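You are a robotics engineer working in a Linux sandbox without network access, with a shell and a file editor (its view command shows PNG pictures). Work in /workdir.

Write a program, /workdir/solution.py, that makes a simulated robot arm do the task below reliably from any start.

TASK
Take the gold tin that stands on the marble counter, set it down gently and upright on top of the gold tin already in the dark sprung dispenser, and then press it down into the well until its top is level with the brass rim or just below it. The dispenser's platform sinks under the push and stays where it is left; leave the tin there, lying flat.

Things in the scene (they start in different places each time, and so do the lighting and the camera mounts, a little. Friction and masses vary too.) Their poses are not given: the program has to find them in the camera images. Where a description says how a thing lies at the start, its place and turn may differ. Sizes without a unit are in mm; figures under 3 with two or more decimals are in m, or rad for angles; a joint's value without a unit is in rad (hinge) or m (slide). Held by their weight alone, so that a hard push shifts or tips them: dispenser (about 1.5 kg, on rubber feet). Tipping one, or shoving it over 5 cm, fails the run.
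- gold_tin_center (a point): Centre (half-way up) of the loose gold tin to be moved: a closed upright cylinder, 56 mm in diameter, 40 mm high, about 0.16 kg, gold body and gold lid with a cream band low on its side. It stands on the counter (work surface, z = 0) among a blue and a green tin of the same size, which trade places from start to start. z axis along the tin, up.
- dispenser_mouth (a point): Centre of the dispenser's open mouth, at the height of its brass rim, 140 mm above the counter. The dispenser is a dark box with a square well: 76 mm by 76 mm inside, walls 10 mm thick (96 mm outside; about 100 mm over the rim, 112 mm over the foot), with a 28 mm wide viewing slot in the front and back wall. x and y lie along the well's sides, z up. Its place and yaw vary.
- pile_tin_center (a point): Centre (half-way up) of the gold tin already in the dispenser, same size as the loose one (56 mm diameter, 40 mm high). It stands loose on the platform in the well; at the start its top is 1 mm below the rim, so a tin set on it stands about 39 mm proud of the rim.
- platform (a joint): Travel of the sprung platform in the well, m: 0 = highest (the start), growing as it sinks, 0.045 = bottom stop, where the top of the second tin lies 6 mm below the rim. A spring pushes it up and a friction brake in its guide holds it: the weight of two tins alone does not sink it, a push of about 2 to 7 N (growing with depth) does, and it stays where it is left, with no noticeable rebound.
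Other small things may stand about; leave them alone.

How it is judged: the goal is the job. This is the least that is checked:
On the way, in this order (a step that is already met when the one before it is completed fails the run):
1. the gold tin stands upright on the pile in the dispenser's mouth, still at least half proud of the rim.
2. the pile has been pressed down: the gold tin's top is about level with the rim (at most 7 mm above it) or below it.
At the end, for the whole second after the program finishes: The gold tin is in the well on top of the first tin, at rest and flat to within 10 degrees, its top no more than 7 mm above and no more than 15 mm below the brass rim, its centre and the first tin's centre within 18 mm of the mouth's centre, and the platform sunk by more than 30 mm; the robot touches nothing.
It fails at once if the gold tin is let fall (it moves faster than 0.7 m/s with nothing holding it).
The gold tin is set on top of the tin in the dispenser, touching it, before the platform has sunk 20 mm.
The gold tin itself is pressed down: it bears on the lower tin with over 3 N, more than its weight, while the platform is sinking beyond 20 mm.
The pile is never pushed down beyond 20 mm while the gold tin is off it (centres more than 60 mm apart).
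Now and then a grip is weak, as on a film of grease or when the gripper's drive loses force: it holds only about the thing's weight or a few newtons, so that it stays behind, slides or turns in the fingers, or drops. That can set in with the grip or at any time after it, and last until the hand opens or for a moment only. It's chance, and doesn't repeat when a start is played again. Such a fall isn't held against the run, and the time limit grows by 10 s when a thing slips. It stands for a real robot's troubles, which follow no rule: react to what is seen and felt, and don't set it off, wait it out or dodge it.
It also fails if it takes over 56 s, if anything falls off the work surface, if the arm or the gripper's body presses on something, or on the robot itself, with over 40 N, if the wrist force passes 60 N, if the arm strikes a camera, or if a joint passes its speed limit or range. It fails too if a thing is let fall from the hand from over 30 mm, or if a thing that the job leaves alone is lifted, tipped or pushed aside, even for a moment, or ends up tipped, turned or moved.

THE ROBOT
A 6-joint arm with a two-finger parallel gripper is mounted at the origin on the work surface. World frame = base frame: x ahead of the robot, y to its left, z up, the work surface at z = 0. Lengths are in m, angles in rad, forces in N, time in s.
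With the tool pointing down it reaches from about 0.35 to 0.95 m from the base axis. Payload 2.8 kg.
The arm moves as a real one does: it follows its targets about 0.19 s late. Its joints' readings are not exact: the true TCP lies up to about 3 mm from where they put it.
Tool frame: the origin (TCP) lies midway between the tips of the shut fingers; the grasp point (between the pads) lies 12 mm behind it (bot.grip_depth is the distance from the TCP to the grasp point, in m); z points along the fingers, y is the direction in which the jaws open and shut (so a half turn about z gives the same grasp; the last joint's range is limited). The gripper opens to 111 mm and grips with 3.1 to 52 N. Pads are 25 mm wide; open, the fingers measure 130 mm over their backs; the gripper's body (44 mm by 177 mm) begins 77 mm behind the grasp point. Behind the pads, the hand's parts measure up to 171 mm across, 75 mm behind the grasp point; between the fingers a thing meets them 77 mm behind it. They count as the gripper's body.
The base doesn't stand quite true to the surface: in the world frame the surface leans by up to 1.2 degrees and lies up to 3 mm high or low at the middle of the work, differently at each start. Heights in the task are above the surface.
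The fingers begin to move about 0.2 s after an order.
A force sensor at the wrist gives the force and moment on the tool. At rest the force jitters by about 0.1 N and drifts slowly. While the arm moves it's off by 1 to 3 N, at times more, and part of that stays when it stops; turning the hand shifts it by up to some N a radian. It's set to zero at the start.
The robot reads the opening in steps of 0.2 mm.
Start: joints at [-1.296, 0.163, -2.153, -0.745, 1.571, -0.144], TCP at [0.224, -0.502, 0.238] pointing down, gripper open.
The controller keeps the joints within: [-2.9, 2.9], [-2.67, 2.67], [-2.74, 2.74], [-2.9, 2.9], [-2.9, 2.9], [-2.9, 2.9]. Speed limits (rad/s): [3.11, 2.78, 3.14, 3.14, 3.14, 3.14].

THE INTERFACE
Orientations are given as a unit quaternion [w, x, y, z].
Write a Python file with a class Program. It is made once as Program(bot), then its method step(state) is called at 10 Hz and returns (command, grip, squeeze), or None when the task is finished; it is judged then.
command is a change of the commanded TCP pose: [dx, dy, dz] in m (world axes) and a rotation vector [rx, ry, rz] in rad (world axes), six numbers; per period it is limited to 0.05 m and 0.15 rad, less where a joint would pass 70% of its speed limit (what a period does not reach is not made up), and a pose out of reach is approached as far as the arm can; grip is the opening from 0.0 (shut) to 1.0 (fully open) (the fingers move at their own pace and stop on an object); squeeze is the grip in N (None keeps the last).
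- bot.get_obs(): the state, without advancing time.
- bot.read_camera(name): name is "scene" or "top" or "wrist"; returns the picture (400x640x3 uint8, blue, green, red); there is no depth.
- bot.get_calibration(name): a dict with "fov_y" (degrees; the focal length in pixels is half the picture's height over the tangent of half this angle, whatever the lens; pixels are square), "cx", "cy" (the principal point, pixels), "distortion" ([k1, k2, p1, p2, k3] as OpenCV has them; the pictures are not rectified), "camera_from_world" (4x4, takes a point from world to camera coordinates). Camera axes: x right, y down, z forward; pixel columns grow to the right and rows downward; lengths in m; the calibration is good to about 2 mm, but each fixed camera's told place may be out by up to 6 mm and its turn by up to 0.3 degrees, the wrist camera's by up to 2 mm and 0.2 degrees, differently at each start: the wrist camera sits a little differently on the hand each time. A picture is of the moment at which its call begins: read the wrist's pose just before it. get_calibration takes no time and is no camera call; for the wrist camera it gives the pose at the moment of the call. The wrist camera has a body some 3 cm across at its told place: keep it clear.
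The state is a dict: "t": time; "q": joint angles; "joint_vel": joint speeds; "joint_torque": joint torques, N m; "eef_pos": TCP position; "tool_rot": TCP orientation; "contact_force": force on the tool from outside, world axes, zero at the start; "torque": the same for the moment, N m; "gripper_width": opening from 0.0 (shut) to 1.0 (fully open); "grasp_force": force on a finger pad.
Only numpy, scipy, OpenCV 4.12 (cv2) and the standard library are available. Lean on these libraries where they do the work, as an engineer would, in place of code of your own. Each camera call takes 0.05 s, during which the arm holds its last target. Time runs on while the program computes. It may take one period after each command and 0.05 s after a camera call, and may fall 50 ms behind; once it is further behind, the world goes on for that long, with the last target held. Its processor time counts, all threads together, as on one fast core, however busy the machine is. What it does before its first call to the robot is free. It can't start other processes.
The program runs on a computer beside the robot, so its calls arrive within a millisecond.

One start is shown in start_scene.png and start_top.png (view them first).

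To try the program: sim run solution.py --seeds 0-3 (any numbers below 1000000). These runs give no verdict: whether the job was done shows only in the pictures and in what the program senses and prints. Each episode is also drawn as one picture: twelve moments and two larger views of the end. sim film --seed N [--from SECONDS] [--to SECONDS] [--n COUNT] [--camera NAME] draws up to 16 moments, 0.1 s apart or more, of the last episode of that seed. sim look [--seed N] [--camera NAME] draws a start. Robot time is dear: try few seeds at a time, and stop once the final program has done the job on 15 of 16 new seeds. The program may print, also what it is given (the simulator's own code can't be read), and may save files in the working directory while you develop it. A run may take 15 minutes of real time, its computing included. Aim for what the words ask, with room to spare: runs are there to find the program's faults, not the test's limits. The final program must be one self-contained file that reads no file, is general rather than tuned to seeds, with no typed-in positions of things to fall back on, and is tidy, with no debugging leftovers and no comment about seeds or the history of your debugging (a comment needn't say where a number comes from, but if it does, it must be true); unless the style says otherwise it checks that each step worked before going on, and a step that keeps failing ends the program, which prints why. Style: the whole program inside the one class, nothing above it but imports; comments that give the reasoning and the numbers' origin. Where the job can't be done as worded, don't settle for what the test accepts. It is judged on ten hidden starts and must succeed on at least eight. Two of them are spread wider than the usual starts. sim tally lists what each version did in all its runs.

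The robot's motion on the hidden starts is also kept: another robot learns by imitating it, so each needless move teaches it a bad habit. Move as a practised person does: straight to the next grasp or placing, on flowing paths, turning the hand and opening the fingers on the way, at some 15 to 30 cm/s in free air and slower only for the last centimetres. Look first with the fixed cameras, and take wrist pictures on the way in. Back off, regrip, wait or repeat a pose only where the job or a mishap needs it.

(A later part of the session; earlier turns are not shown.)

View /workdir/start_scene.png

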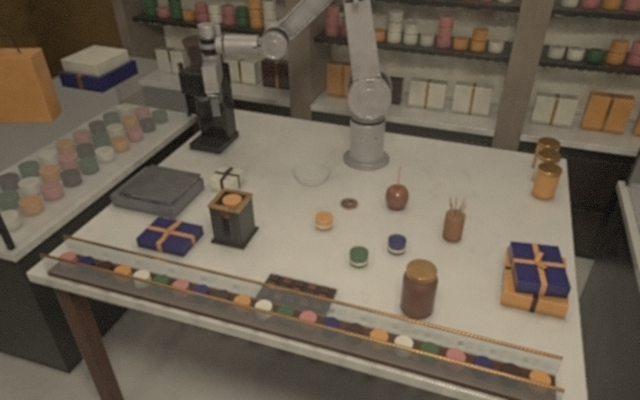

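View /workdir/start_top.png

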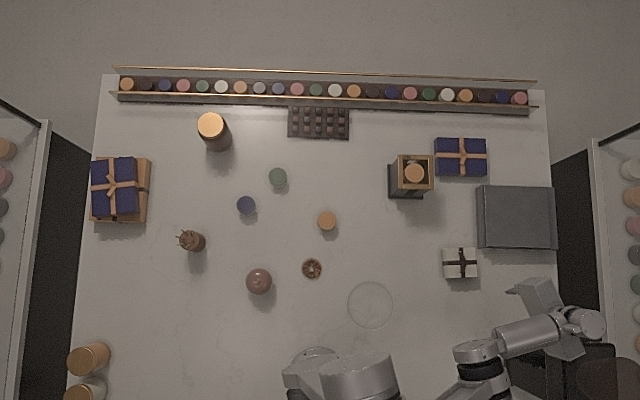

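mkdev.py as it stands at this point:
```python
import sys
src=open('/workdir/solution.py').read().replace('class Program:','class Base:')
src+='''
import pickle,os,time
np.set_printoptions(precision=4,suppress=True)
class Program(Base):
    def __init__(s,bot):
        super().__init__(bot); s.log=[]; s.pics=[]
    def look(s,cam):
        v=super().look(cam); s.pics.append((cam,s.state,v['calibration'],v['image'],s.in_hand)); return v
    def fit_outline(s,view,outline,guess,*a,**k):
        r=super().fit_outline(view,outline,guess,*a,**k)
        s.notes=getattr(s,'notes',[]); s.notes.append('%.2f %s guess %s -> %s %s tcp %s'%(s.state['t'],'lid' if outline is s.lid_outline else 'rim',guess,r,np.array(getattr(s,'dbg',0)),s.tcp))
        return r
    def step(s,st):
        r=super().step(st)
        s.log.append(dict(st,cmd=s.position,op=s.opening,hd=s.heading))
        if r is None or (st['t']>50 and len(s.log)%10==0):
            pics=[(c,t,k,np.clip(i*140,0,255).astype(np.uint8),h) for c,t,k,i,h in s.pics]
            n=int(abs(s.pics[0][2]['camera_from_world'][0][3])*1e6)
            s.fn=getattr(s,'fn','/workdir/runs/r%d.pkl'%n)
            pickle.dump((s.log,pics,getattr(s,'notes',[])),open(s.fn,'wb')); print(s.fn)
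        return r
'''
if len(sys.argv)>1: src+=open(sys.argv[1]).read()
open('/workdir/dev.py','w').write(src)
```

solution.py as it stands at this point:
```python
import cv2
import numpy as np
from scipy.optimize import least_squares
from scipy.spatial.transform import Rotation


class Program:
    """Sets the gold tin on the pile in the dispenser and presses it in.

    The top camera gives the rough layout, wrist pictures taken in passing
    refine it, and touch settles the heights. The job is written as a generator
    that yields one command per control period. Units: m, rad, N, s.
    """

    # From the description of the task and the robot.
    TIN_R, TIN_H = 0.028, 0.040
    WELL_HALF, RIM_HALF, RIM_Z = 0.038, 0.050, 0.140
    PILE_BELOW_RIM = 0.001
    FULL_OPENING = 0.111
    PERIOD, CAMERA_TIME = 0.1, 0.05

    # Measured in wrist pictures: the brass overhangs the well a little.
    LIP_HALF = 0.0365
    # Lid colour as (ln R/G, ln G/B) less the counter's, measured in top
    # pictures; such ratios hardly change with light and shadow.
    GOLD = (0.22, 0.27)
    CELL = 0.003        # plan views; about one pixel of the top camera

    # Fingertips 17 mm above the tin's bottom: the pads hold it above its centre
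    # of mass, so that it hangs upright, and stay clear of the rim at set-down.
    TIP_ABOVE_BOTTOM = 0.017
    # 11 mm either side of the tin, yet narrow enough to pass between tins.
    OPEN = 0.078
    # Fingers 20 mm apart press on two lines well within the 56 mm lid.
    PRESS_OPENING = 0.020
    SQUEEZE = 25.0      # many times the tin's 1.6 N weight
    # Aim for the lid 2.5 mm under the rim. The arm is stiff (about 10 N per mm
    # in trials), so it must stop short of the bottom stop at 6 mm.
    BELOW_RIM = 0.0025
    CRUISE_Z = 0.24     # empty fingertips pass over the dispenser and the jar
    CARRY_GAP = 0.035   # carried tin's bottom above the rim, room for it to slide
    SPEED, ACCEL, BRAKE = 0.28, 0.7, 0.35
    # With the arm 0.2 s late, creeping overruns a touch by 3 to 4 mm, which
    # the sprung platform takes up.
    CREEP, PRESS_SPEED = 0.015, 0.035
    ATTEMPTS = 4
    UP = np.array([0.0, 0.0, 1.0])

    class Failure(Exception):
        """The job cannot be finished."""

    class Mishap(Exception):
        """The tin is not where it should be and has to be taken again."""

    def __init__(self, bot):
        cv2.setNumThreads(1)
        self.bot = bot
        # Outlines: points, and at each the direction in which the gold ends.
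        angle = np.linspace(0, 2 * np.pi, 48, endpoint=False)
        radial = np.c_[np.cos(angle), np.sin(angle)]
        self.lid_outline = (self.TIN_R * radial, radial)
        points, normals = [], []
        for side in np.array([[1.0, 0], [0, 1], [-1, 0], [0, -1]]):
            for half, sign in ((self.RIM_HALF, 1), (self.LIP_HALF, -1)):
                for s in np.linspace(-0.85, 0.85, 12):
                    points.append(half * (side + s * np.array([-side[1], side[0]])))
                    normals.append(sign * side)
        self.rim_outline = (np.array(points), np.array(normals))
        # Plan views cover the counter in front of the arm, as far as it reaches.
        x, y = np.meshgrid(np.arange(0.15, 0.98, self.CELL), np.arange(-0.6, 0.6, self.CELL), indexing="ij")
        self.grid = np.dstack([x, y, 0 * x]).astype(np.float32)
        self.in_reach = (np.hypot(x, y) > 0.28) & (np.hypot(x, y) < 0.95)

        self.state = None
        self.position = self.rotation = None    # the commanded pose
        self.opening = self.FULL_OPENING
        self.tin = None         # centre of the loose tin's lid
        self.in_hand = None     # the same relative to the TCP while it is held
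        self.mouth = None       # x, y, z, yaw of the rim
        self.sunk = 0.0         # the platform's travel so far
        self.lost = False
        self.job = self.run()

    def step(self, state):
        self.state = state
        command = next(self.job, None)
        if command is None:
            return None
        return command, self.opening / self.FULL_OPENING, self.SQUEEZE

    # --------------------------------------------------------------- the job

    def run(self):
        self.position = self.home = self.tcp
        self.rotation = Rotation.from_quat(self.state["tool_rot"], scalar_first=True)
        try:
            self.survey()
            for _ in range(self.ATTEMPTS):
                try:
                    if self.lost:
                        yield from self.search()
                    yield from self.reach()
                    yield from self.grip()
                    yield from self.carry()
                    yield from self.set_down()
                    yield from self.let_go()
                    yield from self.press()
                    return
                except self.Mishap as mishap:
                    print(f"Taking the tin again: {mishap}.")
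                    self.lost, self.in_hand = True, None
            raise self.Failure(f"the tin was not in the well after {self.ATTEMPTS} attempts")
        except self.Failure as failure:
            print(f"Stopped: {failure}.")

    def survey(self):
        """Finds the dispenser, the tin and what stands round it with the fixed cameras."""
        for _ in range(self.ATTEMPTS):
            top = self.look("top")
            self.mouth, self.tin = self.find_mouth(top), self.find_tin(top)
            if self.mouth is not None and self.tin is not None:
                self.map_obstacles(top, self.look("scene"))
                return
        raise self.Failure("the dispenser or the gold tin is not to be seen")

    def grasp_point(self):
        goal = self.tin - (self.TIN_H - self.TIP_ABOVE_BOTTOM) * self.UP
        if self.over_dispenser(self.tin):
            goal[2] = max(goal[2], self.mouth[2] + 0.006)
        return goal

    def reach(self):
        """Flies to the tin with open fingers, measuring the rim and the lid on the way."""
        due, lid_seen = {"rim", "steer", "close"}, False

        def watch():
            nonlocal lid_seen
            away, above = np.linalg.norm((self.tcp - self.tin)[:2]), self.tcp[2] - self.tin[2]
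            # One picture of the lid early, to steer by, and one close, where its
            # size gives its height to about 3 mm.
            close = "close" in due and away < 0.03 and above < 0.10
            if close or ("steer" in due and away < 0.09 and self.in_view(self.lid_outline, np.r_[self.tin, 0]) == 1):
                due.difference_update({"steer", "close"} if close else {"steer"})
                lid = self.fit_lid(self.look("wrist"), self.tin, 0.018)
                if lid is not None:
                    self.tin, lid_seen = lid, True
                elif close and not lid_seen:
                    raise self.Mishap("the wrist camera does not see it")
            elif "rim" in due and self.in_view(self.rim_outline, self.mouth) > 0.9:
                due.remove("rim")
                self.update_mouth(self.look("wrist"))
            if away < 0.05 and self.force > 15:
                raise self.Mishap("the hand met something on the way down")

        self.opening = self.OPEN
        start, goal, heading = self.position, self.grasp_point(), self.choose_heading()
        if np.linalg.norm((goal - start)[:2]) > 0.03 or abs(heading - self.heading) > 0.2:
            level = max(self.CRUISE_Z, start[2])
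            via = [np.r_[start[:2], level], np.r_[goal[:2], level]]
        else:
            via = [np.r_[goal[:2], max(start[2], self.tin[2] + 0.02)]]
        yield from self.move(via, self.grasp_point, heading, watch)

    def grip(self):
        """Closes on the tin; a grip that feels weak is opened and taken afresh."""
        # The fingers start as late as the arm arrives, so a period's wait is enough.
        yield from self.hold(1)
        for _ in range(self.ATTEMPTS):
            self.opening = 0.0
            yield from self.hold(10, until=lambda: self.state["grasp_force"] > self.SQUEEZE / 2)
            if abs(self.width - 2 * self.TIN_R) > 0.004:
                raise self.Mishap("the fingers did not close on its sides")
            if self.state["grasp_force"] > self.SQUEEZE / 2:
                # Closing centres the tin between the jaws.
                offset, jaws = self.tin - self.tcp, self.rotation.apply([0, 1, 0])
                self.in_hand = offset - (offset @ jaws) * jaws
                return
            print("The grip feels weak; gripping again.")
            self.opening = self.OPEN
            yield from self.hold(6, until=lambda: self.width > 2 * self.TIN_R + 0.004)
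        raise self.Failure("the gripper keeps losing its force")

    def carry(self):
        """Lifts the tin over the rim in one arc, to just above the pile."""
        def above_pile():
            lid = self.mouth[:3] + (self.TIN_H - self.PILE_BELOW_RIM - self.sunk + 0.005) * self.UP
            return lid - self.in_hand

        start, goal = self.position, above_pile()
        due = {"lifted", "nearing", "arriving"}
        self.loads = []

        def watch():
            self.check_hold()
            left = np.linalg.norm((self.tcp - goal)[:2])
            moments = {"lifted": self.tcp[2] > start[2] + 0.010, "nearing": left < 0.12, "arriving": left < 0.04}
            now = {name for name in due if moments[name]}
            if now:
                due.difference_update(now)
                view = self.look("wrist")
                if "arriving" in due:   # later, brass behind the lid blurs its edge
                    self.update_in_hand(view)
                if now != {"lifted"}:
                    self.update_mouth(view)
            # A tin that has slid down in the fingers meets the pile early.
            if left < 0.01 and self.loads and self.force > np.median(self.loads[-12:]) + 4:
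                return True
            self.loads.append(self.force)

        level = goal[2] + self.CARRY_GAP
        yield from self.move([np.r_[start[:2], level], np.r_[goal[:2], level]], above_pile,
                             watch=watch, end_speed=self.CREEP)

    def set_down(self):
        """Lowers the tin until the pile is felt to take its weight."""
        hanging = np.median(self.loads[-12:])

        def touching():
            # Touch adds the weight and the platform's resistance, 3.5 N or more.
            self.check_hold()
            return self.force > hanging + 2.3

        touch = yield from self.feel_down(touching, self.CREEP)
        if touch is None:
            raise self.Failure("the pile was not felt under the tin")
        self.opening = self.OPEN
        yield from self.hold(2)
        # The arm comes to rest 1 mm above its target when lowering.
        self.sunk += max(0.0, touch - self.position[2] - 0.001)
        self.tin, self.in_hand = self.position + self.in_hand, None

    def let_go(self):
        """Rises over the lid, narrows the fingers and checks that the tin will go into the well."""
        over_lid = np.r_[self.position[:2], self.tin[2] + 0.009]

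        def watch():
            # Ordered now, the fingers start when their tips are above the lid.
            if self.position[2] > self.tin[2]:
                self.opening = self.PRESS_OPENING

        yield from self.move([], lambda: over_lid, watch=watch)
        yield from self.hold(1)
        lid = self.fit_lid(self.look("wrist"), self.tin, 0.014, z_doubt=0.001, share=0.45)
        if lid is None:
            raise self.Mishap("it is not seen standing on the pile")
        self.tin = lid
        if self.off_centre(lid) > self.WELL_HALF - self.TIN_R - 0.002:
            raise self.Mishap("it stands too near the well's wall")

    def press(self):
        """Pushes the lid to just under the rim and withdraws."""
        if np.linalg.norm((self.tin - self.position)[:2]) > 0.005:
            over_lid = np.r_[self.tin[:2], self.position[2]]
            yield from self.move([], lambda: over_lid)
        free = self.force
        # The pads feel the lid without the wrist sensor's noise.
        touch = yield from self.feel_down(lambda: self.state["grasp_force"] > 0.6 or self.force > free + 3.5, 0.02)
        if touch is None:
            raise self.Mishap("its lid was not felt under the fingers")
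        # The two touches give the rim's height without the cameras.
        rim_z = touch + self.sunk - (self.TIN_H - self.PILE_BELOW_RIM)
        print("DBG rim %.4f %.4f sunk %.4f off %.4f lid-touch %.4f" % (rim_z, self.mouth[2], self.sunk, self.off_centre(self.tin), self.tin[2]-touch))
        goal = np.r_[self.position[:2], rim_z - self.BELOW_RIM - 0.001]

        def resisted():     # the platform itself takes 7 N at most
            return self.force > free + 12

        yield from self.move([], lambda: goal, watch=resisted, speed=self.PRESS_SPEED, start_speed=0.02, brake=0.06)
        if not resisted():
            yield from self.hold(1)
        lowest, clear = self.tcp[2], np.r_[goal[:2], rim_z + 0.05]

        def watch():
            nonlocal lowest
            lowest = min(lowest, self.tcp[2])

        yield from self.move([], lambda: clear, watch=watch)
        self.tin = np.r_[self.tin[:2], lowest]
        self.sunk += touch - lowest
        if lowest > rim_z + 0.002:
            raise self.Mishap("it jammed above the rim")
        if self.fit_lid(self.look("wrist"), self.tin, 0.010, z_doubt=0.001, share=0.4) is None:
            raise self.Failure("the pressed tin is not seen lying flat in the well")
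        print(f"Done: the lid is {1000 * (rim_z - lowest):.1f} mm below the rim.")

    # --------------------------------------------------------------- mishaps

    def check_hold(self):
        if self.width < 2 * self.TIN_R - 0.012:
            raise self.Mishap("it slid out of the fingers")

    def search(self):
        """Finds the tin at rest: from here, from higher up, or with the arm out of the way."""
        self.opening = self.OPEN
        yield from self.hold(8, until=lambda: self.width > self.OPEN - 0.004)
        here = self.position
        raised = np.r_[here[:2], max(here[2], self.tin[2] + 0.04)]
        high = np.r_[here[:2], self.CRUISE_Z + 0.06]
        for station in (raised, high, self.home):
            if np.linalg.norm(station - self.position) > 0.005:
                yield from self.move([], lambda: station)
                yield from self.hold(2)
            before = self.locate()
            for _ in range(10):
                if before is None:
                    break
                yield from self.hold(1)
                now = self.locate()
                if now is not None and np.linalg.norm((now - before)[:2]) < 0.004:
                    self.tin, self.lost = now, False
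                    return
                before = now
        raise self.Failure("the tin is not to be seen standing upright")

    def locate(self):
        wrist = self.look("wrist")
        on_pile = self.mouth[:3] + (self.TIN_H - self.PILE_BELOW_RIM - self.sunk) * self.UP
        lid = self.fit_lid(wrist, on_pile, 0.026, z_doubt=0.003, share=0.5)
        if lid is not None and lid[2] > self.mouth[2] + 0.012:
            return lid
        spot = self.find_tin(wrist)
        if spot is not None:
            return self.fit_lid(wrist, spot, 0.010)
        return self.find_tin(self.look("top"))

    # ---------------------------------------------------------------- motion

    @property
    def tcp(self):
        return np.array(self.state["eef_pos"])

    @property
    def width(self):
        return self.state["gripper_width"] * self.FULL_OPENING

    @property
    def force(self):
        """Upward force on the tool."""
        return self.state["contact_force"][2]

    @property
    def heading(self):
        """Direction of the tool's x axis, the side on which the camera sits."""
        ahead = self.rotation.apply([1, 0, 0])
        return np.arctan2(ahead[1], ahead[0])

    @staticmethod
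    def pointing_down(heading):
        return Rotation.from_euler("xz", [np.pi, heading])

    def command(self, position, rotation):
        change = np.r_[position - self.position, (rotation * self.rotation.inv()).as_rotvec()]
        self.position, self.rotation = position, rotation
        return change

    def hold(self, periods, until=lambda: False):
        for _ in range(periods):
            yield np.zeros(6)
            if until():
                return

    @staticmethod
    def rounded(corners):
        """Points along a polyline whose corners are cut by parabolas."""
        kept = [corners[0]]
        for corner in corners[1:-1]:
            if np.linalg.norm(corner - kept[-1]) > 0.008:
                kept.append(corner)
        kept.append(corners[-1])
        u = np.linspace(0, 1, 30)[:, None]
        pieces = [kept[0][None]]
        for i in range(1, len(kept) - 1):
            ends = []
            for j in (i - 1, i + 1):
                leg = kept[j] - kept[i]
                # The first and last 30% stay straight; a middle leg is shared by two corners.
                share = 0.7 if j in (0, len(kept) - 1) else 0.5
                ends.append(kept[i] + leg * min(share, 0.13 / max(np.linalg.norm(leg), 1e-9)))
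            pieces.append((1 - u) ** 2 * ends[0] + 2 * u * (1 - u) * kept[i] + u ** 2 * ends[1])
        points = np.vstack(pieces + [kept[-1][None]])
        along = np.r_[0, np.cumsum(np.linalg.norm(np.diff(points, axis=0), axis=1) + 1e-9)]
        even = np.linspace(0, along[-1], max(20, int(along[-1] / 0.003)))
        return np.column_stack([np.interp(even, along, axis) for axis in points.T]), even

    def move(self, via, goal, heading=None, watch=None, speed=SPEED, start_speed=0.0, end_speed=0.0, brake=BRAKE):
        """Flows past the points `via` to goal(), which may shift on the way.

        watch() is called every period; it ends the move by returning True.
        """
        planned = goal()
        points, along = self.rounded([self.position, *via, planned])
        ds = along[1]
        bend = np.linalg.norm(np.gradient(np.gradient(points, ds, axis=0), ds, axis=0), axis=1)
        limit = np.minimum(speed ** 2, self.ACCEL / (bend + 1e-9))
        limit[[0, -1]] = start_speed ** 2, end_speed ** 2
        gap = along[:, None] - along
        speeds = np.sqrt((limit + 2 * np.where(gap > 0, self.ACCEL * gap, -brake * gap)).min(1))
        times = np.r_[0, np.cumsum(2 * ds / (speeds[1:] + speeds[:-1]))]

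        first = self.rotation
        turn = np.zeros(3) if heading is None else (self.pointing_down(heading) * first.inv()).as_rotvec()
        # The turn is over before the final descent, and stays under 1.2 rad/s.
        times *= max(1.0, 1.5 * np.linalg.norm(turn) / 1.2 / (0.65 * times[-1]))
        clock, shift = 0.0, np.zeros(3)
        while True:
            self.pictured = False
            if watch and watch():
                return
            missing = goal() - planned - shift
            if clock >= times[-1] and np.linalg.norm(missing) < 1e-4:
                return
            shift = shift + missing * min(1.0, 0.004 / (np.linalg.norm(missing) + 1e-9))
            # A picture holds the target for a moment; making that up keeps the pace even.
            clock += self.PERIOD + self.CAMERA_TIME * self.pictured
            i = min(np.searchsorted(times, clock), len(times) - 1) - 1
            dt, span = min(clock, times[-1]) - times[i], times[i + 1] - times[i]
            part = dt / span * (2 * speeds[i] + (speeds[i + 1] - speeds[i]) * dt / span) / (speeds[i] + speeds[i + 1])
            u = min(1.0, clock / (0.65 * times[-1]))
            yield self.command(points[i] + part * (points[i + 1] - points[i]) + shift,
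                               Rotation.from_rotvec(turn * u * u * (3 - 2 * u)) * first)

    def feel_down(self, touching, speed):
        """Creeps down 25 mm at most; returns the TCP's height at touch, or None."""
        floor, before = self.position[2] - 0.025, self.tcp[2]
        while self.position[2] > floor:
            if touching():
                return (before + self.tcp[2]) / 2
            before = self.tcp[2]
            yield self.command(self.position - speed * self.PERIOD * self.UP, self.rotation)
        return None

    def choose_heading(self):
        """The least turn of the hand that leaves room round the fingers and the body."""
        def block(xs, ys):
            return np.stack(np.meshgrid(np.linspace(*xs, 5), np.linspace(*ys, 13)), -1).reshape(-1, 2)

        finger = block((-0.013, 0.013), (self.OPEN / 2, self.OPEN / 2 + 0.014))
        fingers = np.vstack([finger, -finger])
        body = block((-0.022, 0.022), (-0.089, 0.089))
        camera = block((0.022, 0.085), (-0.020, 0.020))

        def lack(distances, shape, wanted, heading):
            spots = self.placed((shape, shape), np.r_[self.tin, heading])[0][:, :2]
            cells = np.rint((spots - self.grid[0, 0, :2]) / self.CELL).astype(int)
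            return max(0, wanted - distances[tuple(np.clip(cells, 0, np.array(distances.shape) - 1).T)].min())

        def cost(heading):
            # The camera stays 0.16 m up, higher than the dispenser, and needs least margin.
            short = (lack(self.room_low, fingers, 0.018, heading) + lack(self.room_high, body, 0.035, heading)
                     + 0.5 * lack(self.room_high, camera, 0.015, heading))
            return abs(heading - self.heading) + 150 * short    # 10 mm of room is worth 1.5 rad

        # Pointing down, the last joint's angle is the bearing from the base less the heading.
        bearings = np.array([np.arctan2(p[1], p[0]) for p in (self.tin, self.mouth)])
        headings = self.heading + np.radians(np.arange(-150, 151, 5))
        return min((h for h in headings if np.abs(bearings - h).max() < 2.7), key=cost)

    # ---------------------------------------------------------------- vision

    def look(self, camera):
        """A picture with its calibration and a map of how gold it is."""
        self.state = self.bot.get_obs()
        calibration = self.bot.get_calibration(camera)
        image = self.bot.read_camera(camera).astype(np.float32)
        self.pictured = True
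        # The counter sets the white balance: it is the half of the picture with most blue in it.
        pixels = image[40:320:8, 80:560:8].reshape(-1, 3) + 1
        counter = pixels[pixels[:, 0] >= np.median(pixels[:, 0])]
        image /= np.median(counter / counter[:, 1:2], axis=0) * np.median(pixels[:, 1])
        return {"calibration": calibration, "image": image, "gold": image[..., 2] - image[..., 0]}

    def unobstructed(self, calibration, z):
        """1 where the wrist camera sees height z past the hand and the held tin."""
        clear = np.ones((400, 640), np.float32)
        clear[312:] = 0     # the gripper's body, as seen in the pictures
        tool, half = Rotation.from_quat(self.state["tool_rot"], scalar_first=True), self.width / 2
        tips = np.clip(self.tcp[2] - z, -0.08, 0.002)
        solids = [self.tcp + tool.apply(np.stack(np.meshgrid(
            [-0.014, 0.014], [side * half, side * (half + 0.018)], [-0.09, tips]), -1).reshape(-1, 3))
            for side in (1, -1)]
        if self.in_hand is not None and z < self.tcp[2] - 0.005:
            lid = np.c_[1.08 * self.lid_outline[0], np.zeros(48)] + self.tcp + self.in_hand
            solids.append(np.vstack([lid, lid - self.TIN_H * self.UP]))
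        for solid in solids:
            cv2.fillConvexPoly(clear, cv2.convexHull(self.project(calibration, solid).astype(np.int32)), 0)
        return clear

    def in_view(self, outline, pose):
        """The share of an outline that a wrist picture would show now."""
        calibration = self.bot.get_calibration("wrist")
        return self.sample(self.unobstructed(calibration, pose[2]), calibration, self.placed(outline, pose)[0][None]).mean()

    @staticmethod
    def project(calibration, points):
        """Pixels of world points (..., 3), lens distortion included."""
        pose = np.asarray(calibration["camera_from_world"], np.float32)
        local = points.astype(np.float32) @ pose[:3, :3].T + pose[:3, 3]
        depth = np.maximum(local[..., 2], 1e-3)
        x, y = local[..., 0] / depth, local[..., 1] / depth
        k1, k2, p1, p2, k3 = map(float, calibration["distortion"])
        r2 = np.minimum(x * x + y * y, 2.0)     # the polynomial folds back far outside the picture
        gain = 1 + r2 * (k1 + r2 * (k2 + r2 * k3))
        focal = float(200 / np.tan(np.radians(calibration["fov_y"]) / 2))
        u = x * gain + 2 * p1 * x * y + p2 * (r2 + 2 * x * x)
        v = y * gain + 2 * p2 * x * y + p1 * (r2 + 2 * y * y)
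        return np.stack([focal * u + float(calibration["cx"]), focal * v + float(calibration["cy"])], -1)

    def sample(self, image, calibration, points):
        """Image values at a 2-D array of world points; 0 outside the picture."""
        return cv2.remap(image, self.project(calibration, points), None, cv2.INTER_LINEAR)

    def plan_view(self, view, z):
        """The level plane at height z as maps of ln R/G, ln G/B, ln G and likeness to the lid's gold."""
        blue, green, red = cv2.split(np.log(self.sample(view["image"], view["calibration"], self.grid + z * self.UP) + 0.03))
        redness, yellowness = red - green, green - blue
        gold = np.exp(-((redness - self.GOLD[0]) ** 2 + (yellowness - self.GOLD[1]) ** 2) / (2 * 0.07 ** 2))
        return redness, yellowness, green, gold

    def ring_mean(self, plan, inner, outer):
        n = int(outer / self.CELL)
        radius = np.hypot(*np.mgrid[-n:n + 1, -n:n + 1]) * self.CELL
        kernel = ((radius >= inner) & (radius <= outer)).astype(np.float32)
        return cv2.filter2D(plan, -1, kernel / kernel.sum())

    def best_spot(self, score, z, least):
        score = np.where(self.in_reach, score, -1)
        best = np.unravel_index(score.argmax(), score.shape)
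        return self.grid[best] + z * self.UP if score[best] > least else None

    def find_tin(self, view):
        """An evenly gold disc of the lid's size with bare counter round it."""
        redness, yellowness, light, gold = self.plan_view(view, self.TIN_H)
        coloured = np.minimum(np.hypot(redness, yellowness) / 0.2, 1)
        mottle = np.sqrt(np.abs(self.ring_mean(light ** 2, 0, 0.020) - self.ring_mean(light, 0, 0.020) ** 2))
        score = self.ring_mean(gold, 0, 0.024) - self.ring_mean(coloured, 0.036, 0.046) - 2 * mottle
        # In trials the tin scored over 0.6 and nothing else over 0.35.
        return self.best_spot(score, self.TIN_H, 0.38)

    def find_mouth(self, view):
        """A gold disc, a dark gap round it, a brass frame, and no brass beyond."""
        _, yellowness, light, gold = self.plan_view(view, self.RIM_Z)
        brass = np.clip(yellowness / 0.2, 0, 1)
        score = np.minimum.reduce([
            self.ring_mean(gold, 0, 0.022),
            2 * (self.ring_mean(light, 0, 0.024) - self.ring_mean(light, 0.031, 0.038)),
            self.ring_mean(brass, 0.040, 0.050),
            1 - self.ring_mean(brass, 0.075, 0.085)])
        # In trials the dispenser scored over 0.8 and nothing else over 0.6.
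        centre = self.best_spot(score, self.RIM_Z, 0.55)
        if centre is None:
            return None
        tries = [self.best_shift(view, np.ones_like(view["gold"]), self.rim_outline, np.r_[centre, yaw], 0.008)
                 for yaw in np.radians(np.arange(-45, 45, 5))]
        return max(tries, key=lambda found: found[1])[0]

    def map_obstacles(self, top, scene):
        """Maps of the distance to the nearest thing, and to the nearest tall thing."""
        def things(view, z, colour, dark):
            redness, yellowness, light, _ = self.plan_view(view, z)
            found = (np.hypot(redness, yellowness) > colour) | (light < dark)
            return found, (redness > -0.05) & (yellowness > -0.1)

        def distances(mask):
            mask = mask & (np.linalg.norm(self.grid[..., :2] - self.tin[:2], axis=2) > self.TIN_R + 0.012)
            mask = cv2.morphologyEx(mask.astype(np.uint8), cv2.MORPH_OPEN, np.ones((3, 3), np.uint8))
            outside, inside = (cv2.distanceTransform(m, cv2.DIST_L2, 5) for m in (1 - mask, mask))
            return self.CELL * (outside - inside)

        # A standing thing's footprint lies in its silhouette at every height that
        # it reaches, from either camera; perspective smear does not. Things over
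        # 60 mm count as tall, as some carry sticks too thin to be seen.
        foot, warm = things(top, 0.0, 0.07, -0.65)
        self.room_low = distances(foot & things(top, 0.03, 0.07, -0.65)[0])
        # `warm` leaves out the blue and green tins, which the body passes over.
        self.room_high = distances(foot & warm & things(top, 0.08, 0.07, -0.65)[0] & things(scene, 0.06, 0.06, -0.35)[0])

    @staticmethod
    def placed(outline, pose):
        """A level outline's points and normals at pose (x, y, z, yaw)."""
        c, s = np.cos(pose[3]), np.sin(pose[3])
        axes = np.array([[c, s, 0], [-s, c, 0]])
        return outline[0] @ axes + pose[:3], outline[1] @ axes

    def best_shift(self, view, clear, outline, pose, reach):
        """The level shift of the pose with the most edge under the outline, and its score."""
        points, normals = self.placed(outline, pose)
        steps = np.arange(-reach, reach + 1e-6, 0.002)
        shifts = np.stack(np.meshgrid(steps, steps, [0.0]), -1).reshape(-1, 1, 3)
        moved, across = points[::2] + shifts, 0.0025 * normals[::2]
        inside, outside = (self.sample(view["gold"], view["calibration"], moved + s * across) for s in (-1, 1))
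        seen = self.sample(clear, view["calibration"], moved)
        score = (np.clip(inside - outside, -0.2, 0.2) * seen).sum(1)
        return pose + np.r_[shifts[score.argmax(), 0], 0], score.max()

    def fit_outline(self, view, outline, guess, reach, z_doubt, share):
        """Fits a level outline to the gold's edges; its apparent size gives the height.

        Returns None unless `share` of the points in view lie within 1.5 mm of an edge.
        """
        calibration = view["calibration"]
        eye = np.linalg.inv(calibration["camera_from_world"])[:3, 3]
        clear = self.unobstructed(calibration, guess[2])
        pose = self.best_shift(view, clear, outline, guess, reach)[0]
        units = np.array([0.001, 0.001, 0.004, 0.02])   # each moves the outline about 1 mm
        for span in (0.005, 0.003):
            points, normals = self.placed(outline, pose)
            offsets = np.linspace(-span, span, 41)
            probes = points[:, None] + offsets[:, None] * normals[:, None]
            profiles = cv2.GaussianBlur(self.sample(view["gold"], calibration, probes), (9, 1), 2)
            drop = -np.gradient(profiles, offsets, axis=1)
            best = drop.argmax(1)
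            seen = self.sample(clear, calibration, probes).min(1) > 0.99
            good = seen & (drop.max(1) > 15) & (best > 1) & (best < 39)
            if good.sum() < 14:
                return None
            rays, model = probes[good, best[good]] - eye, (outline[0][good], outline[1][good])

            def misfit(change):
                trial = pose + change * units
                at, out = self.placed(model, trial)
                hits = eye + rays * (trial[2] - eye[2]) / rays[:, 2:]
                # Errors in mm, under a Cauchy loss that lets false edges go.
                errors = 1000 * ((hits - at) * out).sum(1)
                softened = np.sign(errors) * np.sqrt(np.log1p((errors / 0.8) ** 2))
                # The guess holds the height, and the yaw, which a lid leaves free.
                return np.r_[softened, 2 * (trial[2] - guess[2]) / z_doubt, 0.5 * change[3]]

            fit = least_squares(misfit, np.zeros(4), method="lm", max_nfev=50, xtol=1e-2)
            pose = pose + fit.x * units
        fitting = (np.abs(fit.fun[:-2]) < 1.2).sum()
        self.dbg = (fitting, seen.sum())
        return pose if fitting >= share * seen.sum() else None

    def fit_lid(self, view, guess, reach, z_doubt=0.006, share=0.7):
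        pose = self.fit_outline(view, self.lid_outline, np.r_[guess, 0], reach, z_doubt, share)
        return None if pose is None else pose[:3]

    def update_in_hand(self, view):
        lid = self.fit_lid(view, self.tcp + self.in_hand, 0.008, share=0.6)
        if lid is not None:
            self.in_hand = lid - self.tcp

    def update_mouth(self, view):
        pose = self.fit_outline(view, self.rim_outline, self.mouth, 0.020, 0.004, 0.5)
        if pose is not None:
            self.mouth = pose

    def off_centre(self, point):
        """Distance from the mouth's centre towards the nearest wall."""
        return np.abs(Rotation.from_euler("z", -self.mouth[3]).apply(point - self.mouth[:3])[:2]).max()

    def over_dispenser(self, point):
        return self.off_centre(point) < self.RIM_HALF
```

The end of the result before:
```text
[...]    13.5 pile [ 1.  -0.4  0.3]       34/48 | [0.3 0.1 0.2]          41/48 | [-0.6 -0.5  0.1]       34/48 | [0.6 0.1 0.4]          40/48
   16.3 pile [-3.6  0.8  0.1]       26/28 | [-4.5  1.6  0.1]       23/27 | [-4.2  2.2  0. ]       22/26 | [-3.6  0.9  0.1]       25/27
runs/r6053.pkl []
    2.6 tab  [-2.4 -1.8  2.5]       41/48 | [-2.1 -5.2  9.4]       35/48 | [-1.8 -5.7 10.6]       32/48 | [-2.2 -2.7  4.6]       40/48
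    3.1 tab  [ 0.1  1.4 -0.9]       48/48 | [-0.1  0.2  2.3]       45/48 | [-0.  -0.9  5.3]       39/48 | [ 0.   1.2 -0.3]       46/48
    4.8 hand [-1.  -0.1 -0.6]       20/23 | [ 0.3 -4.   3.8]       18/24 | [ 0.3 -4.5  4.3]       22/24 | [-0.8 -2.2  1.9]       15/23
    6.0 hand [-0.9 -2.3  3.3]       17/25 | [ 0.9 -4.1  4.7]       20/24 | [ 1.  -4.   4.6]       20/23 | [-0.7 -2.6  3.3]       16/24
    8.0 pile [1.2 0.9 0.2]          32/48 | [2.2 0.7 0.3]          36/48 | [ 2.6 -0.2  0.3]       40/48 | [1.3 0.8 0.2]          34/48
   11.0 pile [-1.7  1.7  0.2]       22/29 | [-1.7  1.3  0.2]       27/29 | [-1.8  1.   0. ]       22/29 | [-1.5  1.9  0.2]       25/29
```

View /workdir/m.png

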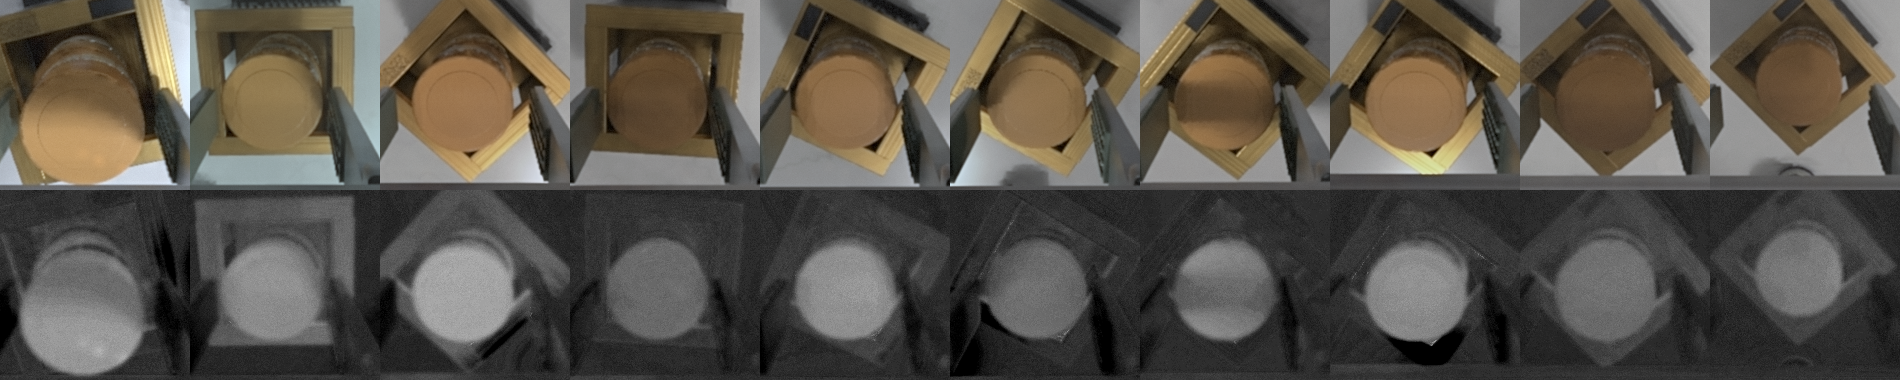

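```bash
cd /workdir; python3 - <<'E'
s=open('solution.py').read()
def rep(a,b):
    global s
    assert s.count(a)==1,(a,s.count(a))
    s=s.replace(a,b)
rep('''    def fit_lid(self, view, guess, reach, z_doubt=0.006, share=0.7):
        pose = self.fit_outline(view, self.lid_outline, np.r_[guess, 0], reach, z_doubt, share)
        return None if pose is None else pose[:3]
''','''    def fit_lid(self, view, guess, reach):
        """The lid's centre near the guess, or None."""
        z_doubt, share = 0.006, 0.65
        if self.in_hand is None and self.over_dispenser(guess):
            # Against the rim only the hue tells the orange lid from the yellow brass.
            # Its edges are fainter, but touch has given the height.
            blue, green, red = cv2.split(view["image"])
            view = dict(view, gold=3 * (red - green) - 1.5 * (green - blue))
            z_doubt, share = 0.001, 0.45
        pose = self.fit_outline(view, self.lid_outline, np.r_[guess, 0], reach, z_doubt, share)
        return None if pose is None else pose[:3]
''')
rep('''        lid = self.fit_lid(view, self.tcp + self.in_hand, 0.008, share=0.6)
        if lid is not None:
            self.in_hand = lid - self.tcp
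''','''        lid = self.fit_lid(view, self.tcp + self.in_hand, 0.010)
        if lid is None:
            return
        change, jaws = lid - self.tcp - self.in_hand, self.rotation.apply([0, 1, 0])
        # Only half the lid shows, and its far edge is easily confused with the
        # wall under it (6 mm, upwards). Short of a slide, trust only its sides.
        slid = change[2] < -0.004 or np.linalg.norm(change) > 0.010
        self.in_hand = self.in_hand + (change if slid else (change @ jaws) * jaws)
''')
rep('self.tin, 0.014, z_doubt=0.001, share=0.45)','self.tin, 0.014)')
rep('self.tin, 0.010, z_doubt=0.001, share=0.4)','self.tin, 0.006)')
a=s.index('                    if self.lost:');b=s.index('                    yield from self.press()')
s=s[:a]+'''                    if self.lost:
                        yield from self.search()
                    if self.fits_well(self.tin):
                        yield from self.hover()
                    else:
                        yield from self.reach()
                        yield from self.grip()
                        yield from self.carry()
                        yield from self.set_down()
                        yield from self.let_go()
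'''+s[b:]
rep('print(f"Taking the tin again: {mishap}.")','print(f"Looking for the tin again: {mishap}.")')
rep('''        if self.off_centre(lid) > self.WELL_HALF - self.TIN_R - 0.002:
''','''        if not self.fits_well(lid):
''')
rep('''    def over_dispenser(self''','''    def fits_well(self, lid):
        return self.off_centre(lid) < self.LIP_HALF - self.TIN_R - 0.001

    def over_dispenser(self''')
rep('''        # The two touches give the rim's height without the cameras.
        rim_z = touch + self.sunk - (self.TIN_H - self.PILE_BELOW_RIM)
''','''        # The two touches give the rim's height to about 1 mm, the camera to about 3 mm.
        rim_z = touch + self.sunk - self.PROUD if self.sunk_felt else self.mouth[2]
''')
rep('    PILE_BELOW_RIM = 0.001\n','    PROUD = 0.039       # a tin on the unpressed pile stands this far above the rim\n')
s=s.replace('self.TIN_H - self.PILE_BELOW_RIM','self.PROUD')
rep('    WELL_HALF, RIM_HALF, RIM_Z = 0.038, 0.050, 0.140','    RIM_HALF, RIM_Z = 0.050, 0.140')
rep('''np.median(self.loads[-12:]) + 4:
''','''np.median(self.loads[-12:]) + 4:
                self.sunk_felt = False
''')
rep("        self.lost = False\n        self.job","        self.sunk_felt = True   # whether all of that travel was felt\n        self.lost = False\n        self.job")
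a=s.index('    def search(self)');b=s.index('    # ---------------------------------------------------------------- motion')
s=s[:a]+'''    def search(self):
        """Finds the tin at rest: from here, from higher up, or with the arm out of the way."""
        self.opening = self.OPEN
        yield from self.hold(8, until=lambda: self.width > self.OPEN - 0.004)
        here = self.position
        raised = np.r_[here[:2], max(here[2], self.tin[2] + 0.04)]
        high = np.r_[here[:2], self.CRUISE_Z + 0.06]
        # Swung to 0.25 rad short of its start, the arm leaves the top camera's view free.
        aside = Rotation.from_euler("z", 0.25).apply(np.r_[self.home[:2], high[2]])
        for station in (raised, high, aside):
            if np.linalg.norm(station - self.position) > 0.005:
                yield from self.move([], lambda: station)
                yield from self.hold(2)
            before = self.locate()
            for _ in range(10):
                if before is None:
                    break
                yield from self.hold(1)
                now = self.locate()
                if now is not None and np.linalg.norm((now - before)[:2]) < 0.004:
                    self.tin, self.lost = now, False
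                    if self.over_dispenser(now):
                        self.sunk, self.sunk_felt = max(0.0, self.mouth[2] + self.PROUD - now[2]), False
                    return
                before = now
        raise self.Failure("the tin is not to be seen standing upright")

    def locate(self):
        """The lid's centre if the tin stands on the dispenser or on the counter, else None."""
        wrist = self.look("wrist")
        if self.in_view(self.rim_outline, self.mouth) > 0.5:
            # A fall may have sunk the platform, so try several heights.
            for proud in self.PROUD - np.array([0.002, 0.010, 0.018]):
                lid = self.fit_lid(wrist, self.mouth[:3] + proud * self.UP, 0.026)
                if lid is not None:
                    return lid
        spot = self.find_tin(wrist)
        lid = None if spot is None else self.fit_lid(wrist, spot, 0.010)
        return lid if lid is not None else self.find_tin(self.look("top"))

    def hover(self):
        """Brings the narrowed fingers over a tin that has come to stand on the pile by itself."""
        self.opening = self.PRESS_OPENING
        over_lid = self.tin + 0.012 * self.UP
        yield from self.move([np.r_[over_lid[:2], max(self.position[2], over_lid[2])]], lambda: over_lid)
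        yield from self.hold(6, until=lambda: self.width < 2 * self.TIN_R)

'''+s[b:]
rep('''        self.room_low = distances(foot & things(top, 0.03, 0.12, -0.8)[0])'''.replace('0.12, -0.8','0.07, -0.65'),'''        dispenser = (self.off_centre(self.grid) < self.RIM_HALF)
        self.room_low = distances(dispenser | foot & things(top, 0.03, 0.07, -0.65)[0])'''.replace('(self.off_centre(self.grid) < self.RIM_HALF)','self.over_dispenser(self.grid)'))
rep('''        self.room_high = distances(foot & warm & things(top, 0.08, 0.07, -0.65)[0] & things(scene, 0.06, 0.06, -0.35)[0])''','''        tall = foot & warm & things(top, 0.08, 0.07, -0.65)[0] & things(scene, 0.06, 0.06, -0.35)[0]
        self.room_high = distances(dispenser | tall)''')
rep('''        return np.abs(Rotation.from_euler("z", -self.mouth[3]).apply(point - self.mouth[:3])[:2]).max()''','''        c, s = np.cos(self.mouth[3]), np.sin(self.mouth[3])
        x, y = point[..., 0] - self.mouth[0], point[..., 1] - self.mouth[1]
        return np.maximum(np.abs(c * x + s * y), np.abs(c * y - s * x))''')
rep('''        def block(xs, ys):''','''        if self.over_dispenser(self.tin):   # up there nothing is in the way
            return self.heading

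        def block(xs, ys):''')
open('solution.py','w').write(s)
E
cat > inj.py <<'E'

Dev=Program
class Program(Dev):
    "test only: lets the tin slide out part-way through the first carry"
    def carry(s):
        first=not hasattr(s,'did'); s.did=True
        k=int(abs(s.pics[0][2]['camera_from_world'][0][3])*1e6)
        left0=np.linalg.norm((s.tin-s.mouth[:3])[:2]); at={31:.8,53:.45,19:.0,41:.3,37:.15}.get(k//1000,.5)
        n=0
        for c in super().carry():
            if first and np.linalg.norm((s.position-s.mouth[:3])[:2])<at*left0+.006:
                n+=1; s.opening=.058 if n<=3 else 0
            yield c
E
python3 mkdev.py inj.py; sim run dev.py --seeds 0-3
```

```text
seed 0: ran (14.33 s, 1.13 s of it while the program computed)
  peaks (forces smoothed over 0.04 s; joint_speed as a share of its limit): {'wrist_N': 3.25, 'joint_speed': 0.31}
  printed:
    Looking for the tin again: it slid out of the fingers.
    Stopped: the tin is not to be seen standing upright.
    /workdir/runs/r31148.pkl
seed 1: ran (14.81 s, 0.21 s of it while the program computed)
  peaks (forces smoothed over 0.04 s; joint_speed as a share of its limit): {'wrist_N': 5.81, 'joint_speed': 0.4}
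  printed:
    Looking for the tin again: it slid out of the fingers.
    Looking for the tin again: the wrist camera does not see it.
    Looking for the tin again: the fingers did not close on its sides.
    Looking for the tin again: the wrist camera does not see it.
    Stopped: the tin was not in the well after 4 attempts.
    /workdir/runs/r53750.pkl
seed 2: ran (25.28 s, 0.28 s of it while the program computed)
  peaks (forces smoothed over 0.04 s; joint_speed as a share of its limit): {'wrist_N': 4.49, 'joint_speed': 0.28}
  printed:
    Looking for the tin again: its lid was not felt under the fingers.
    Looking for the tin again: its lid was not felt under the fingers.
    Looking for the tin again: its lid was not felt under the fingers.
    Looking for the tin again: its lid was not felt under the fingers.
    Stopped: the tin was not in the well after 4 attempts.
    /workdir/runs/r19277.pkl
seed 3: ran (20.19 s, 0.54 s of it while the program computed)
  peaks (forces smoothed over 0.04 s; joint_speed as a share of its limit): {'wrist_N': 3.28, 'joint_speed': 0.29}
  printed:
    Looking for the tin again: it slid out of the fingers.
    Looking for the tin again: the fingers did not close on its sides.
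    Looking for the tin again: the wrist camera does not see it.
    Looking for the tin again: the fingers did not close on its sides.
    Stopped: the tin was not in the well after 4 attempts.
    /workdir/runs/r41933.pkl
seed 0 drawn, picture: /workdir/pics/film_30_0.png
seed 1 drawn, picture: /workdir/pics/film_30_1.png
seed 2 drawn, picture: /workdir/pics/film_30_2.png
seed 3 drawn, picture: /workdir/pics/film_30_3.png
4 run
```

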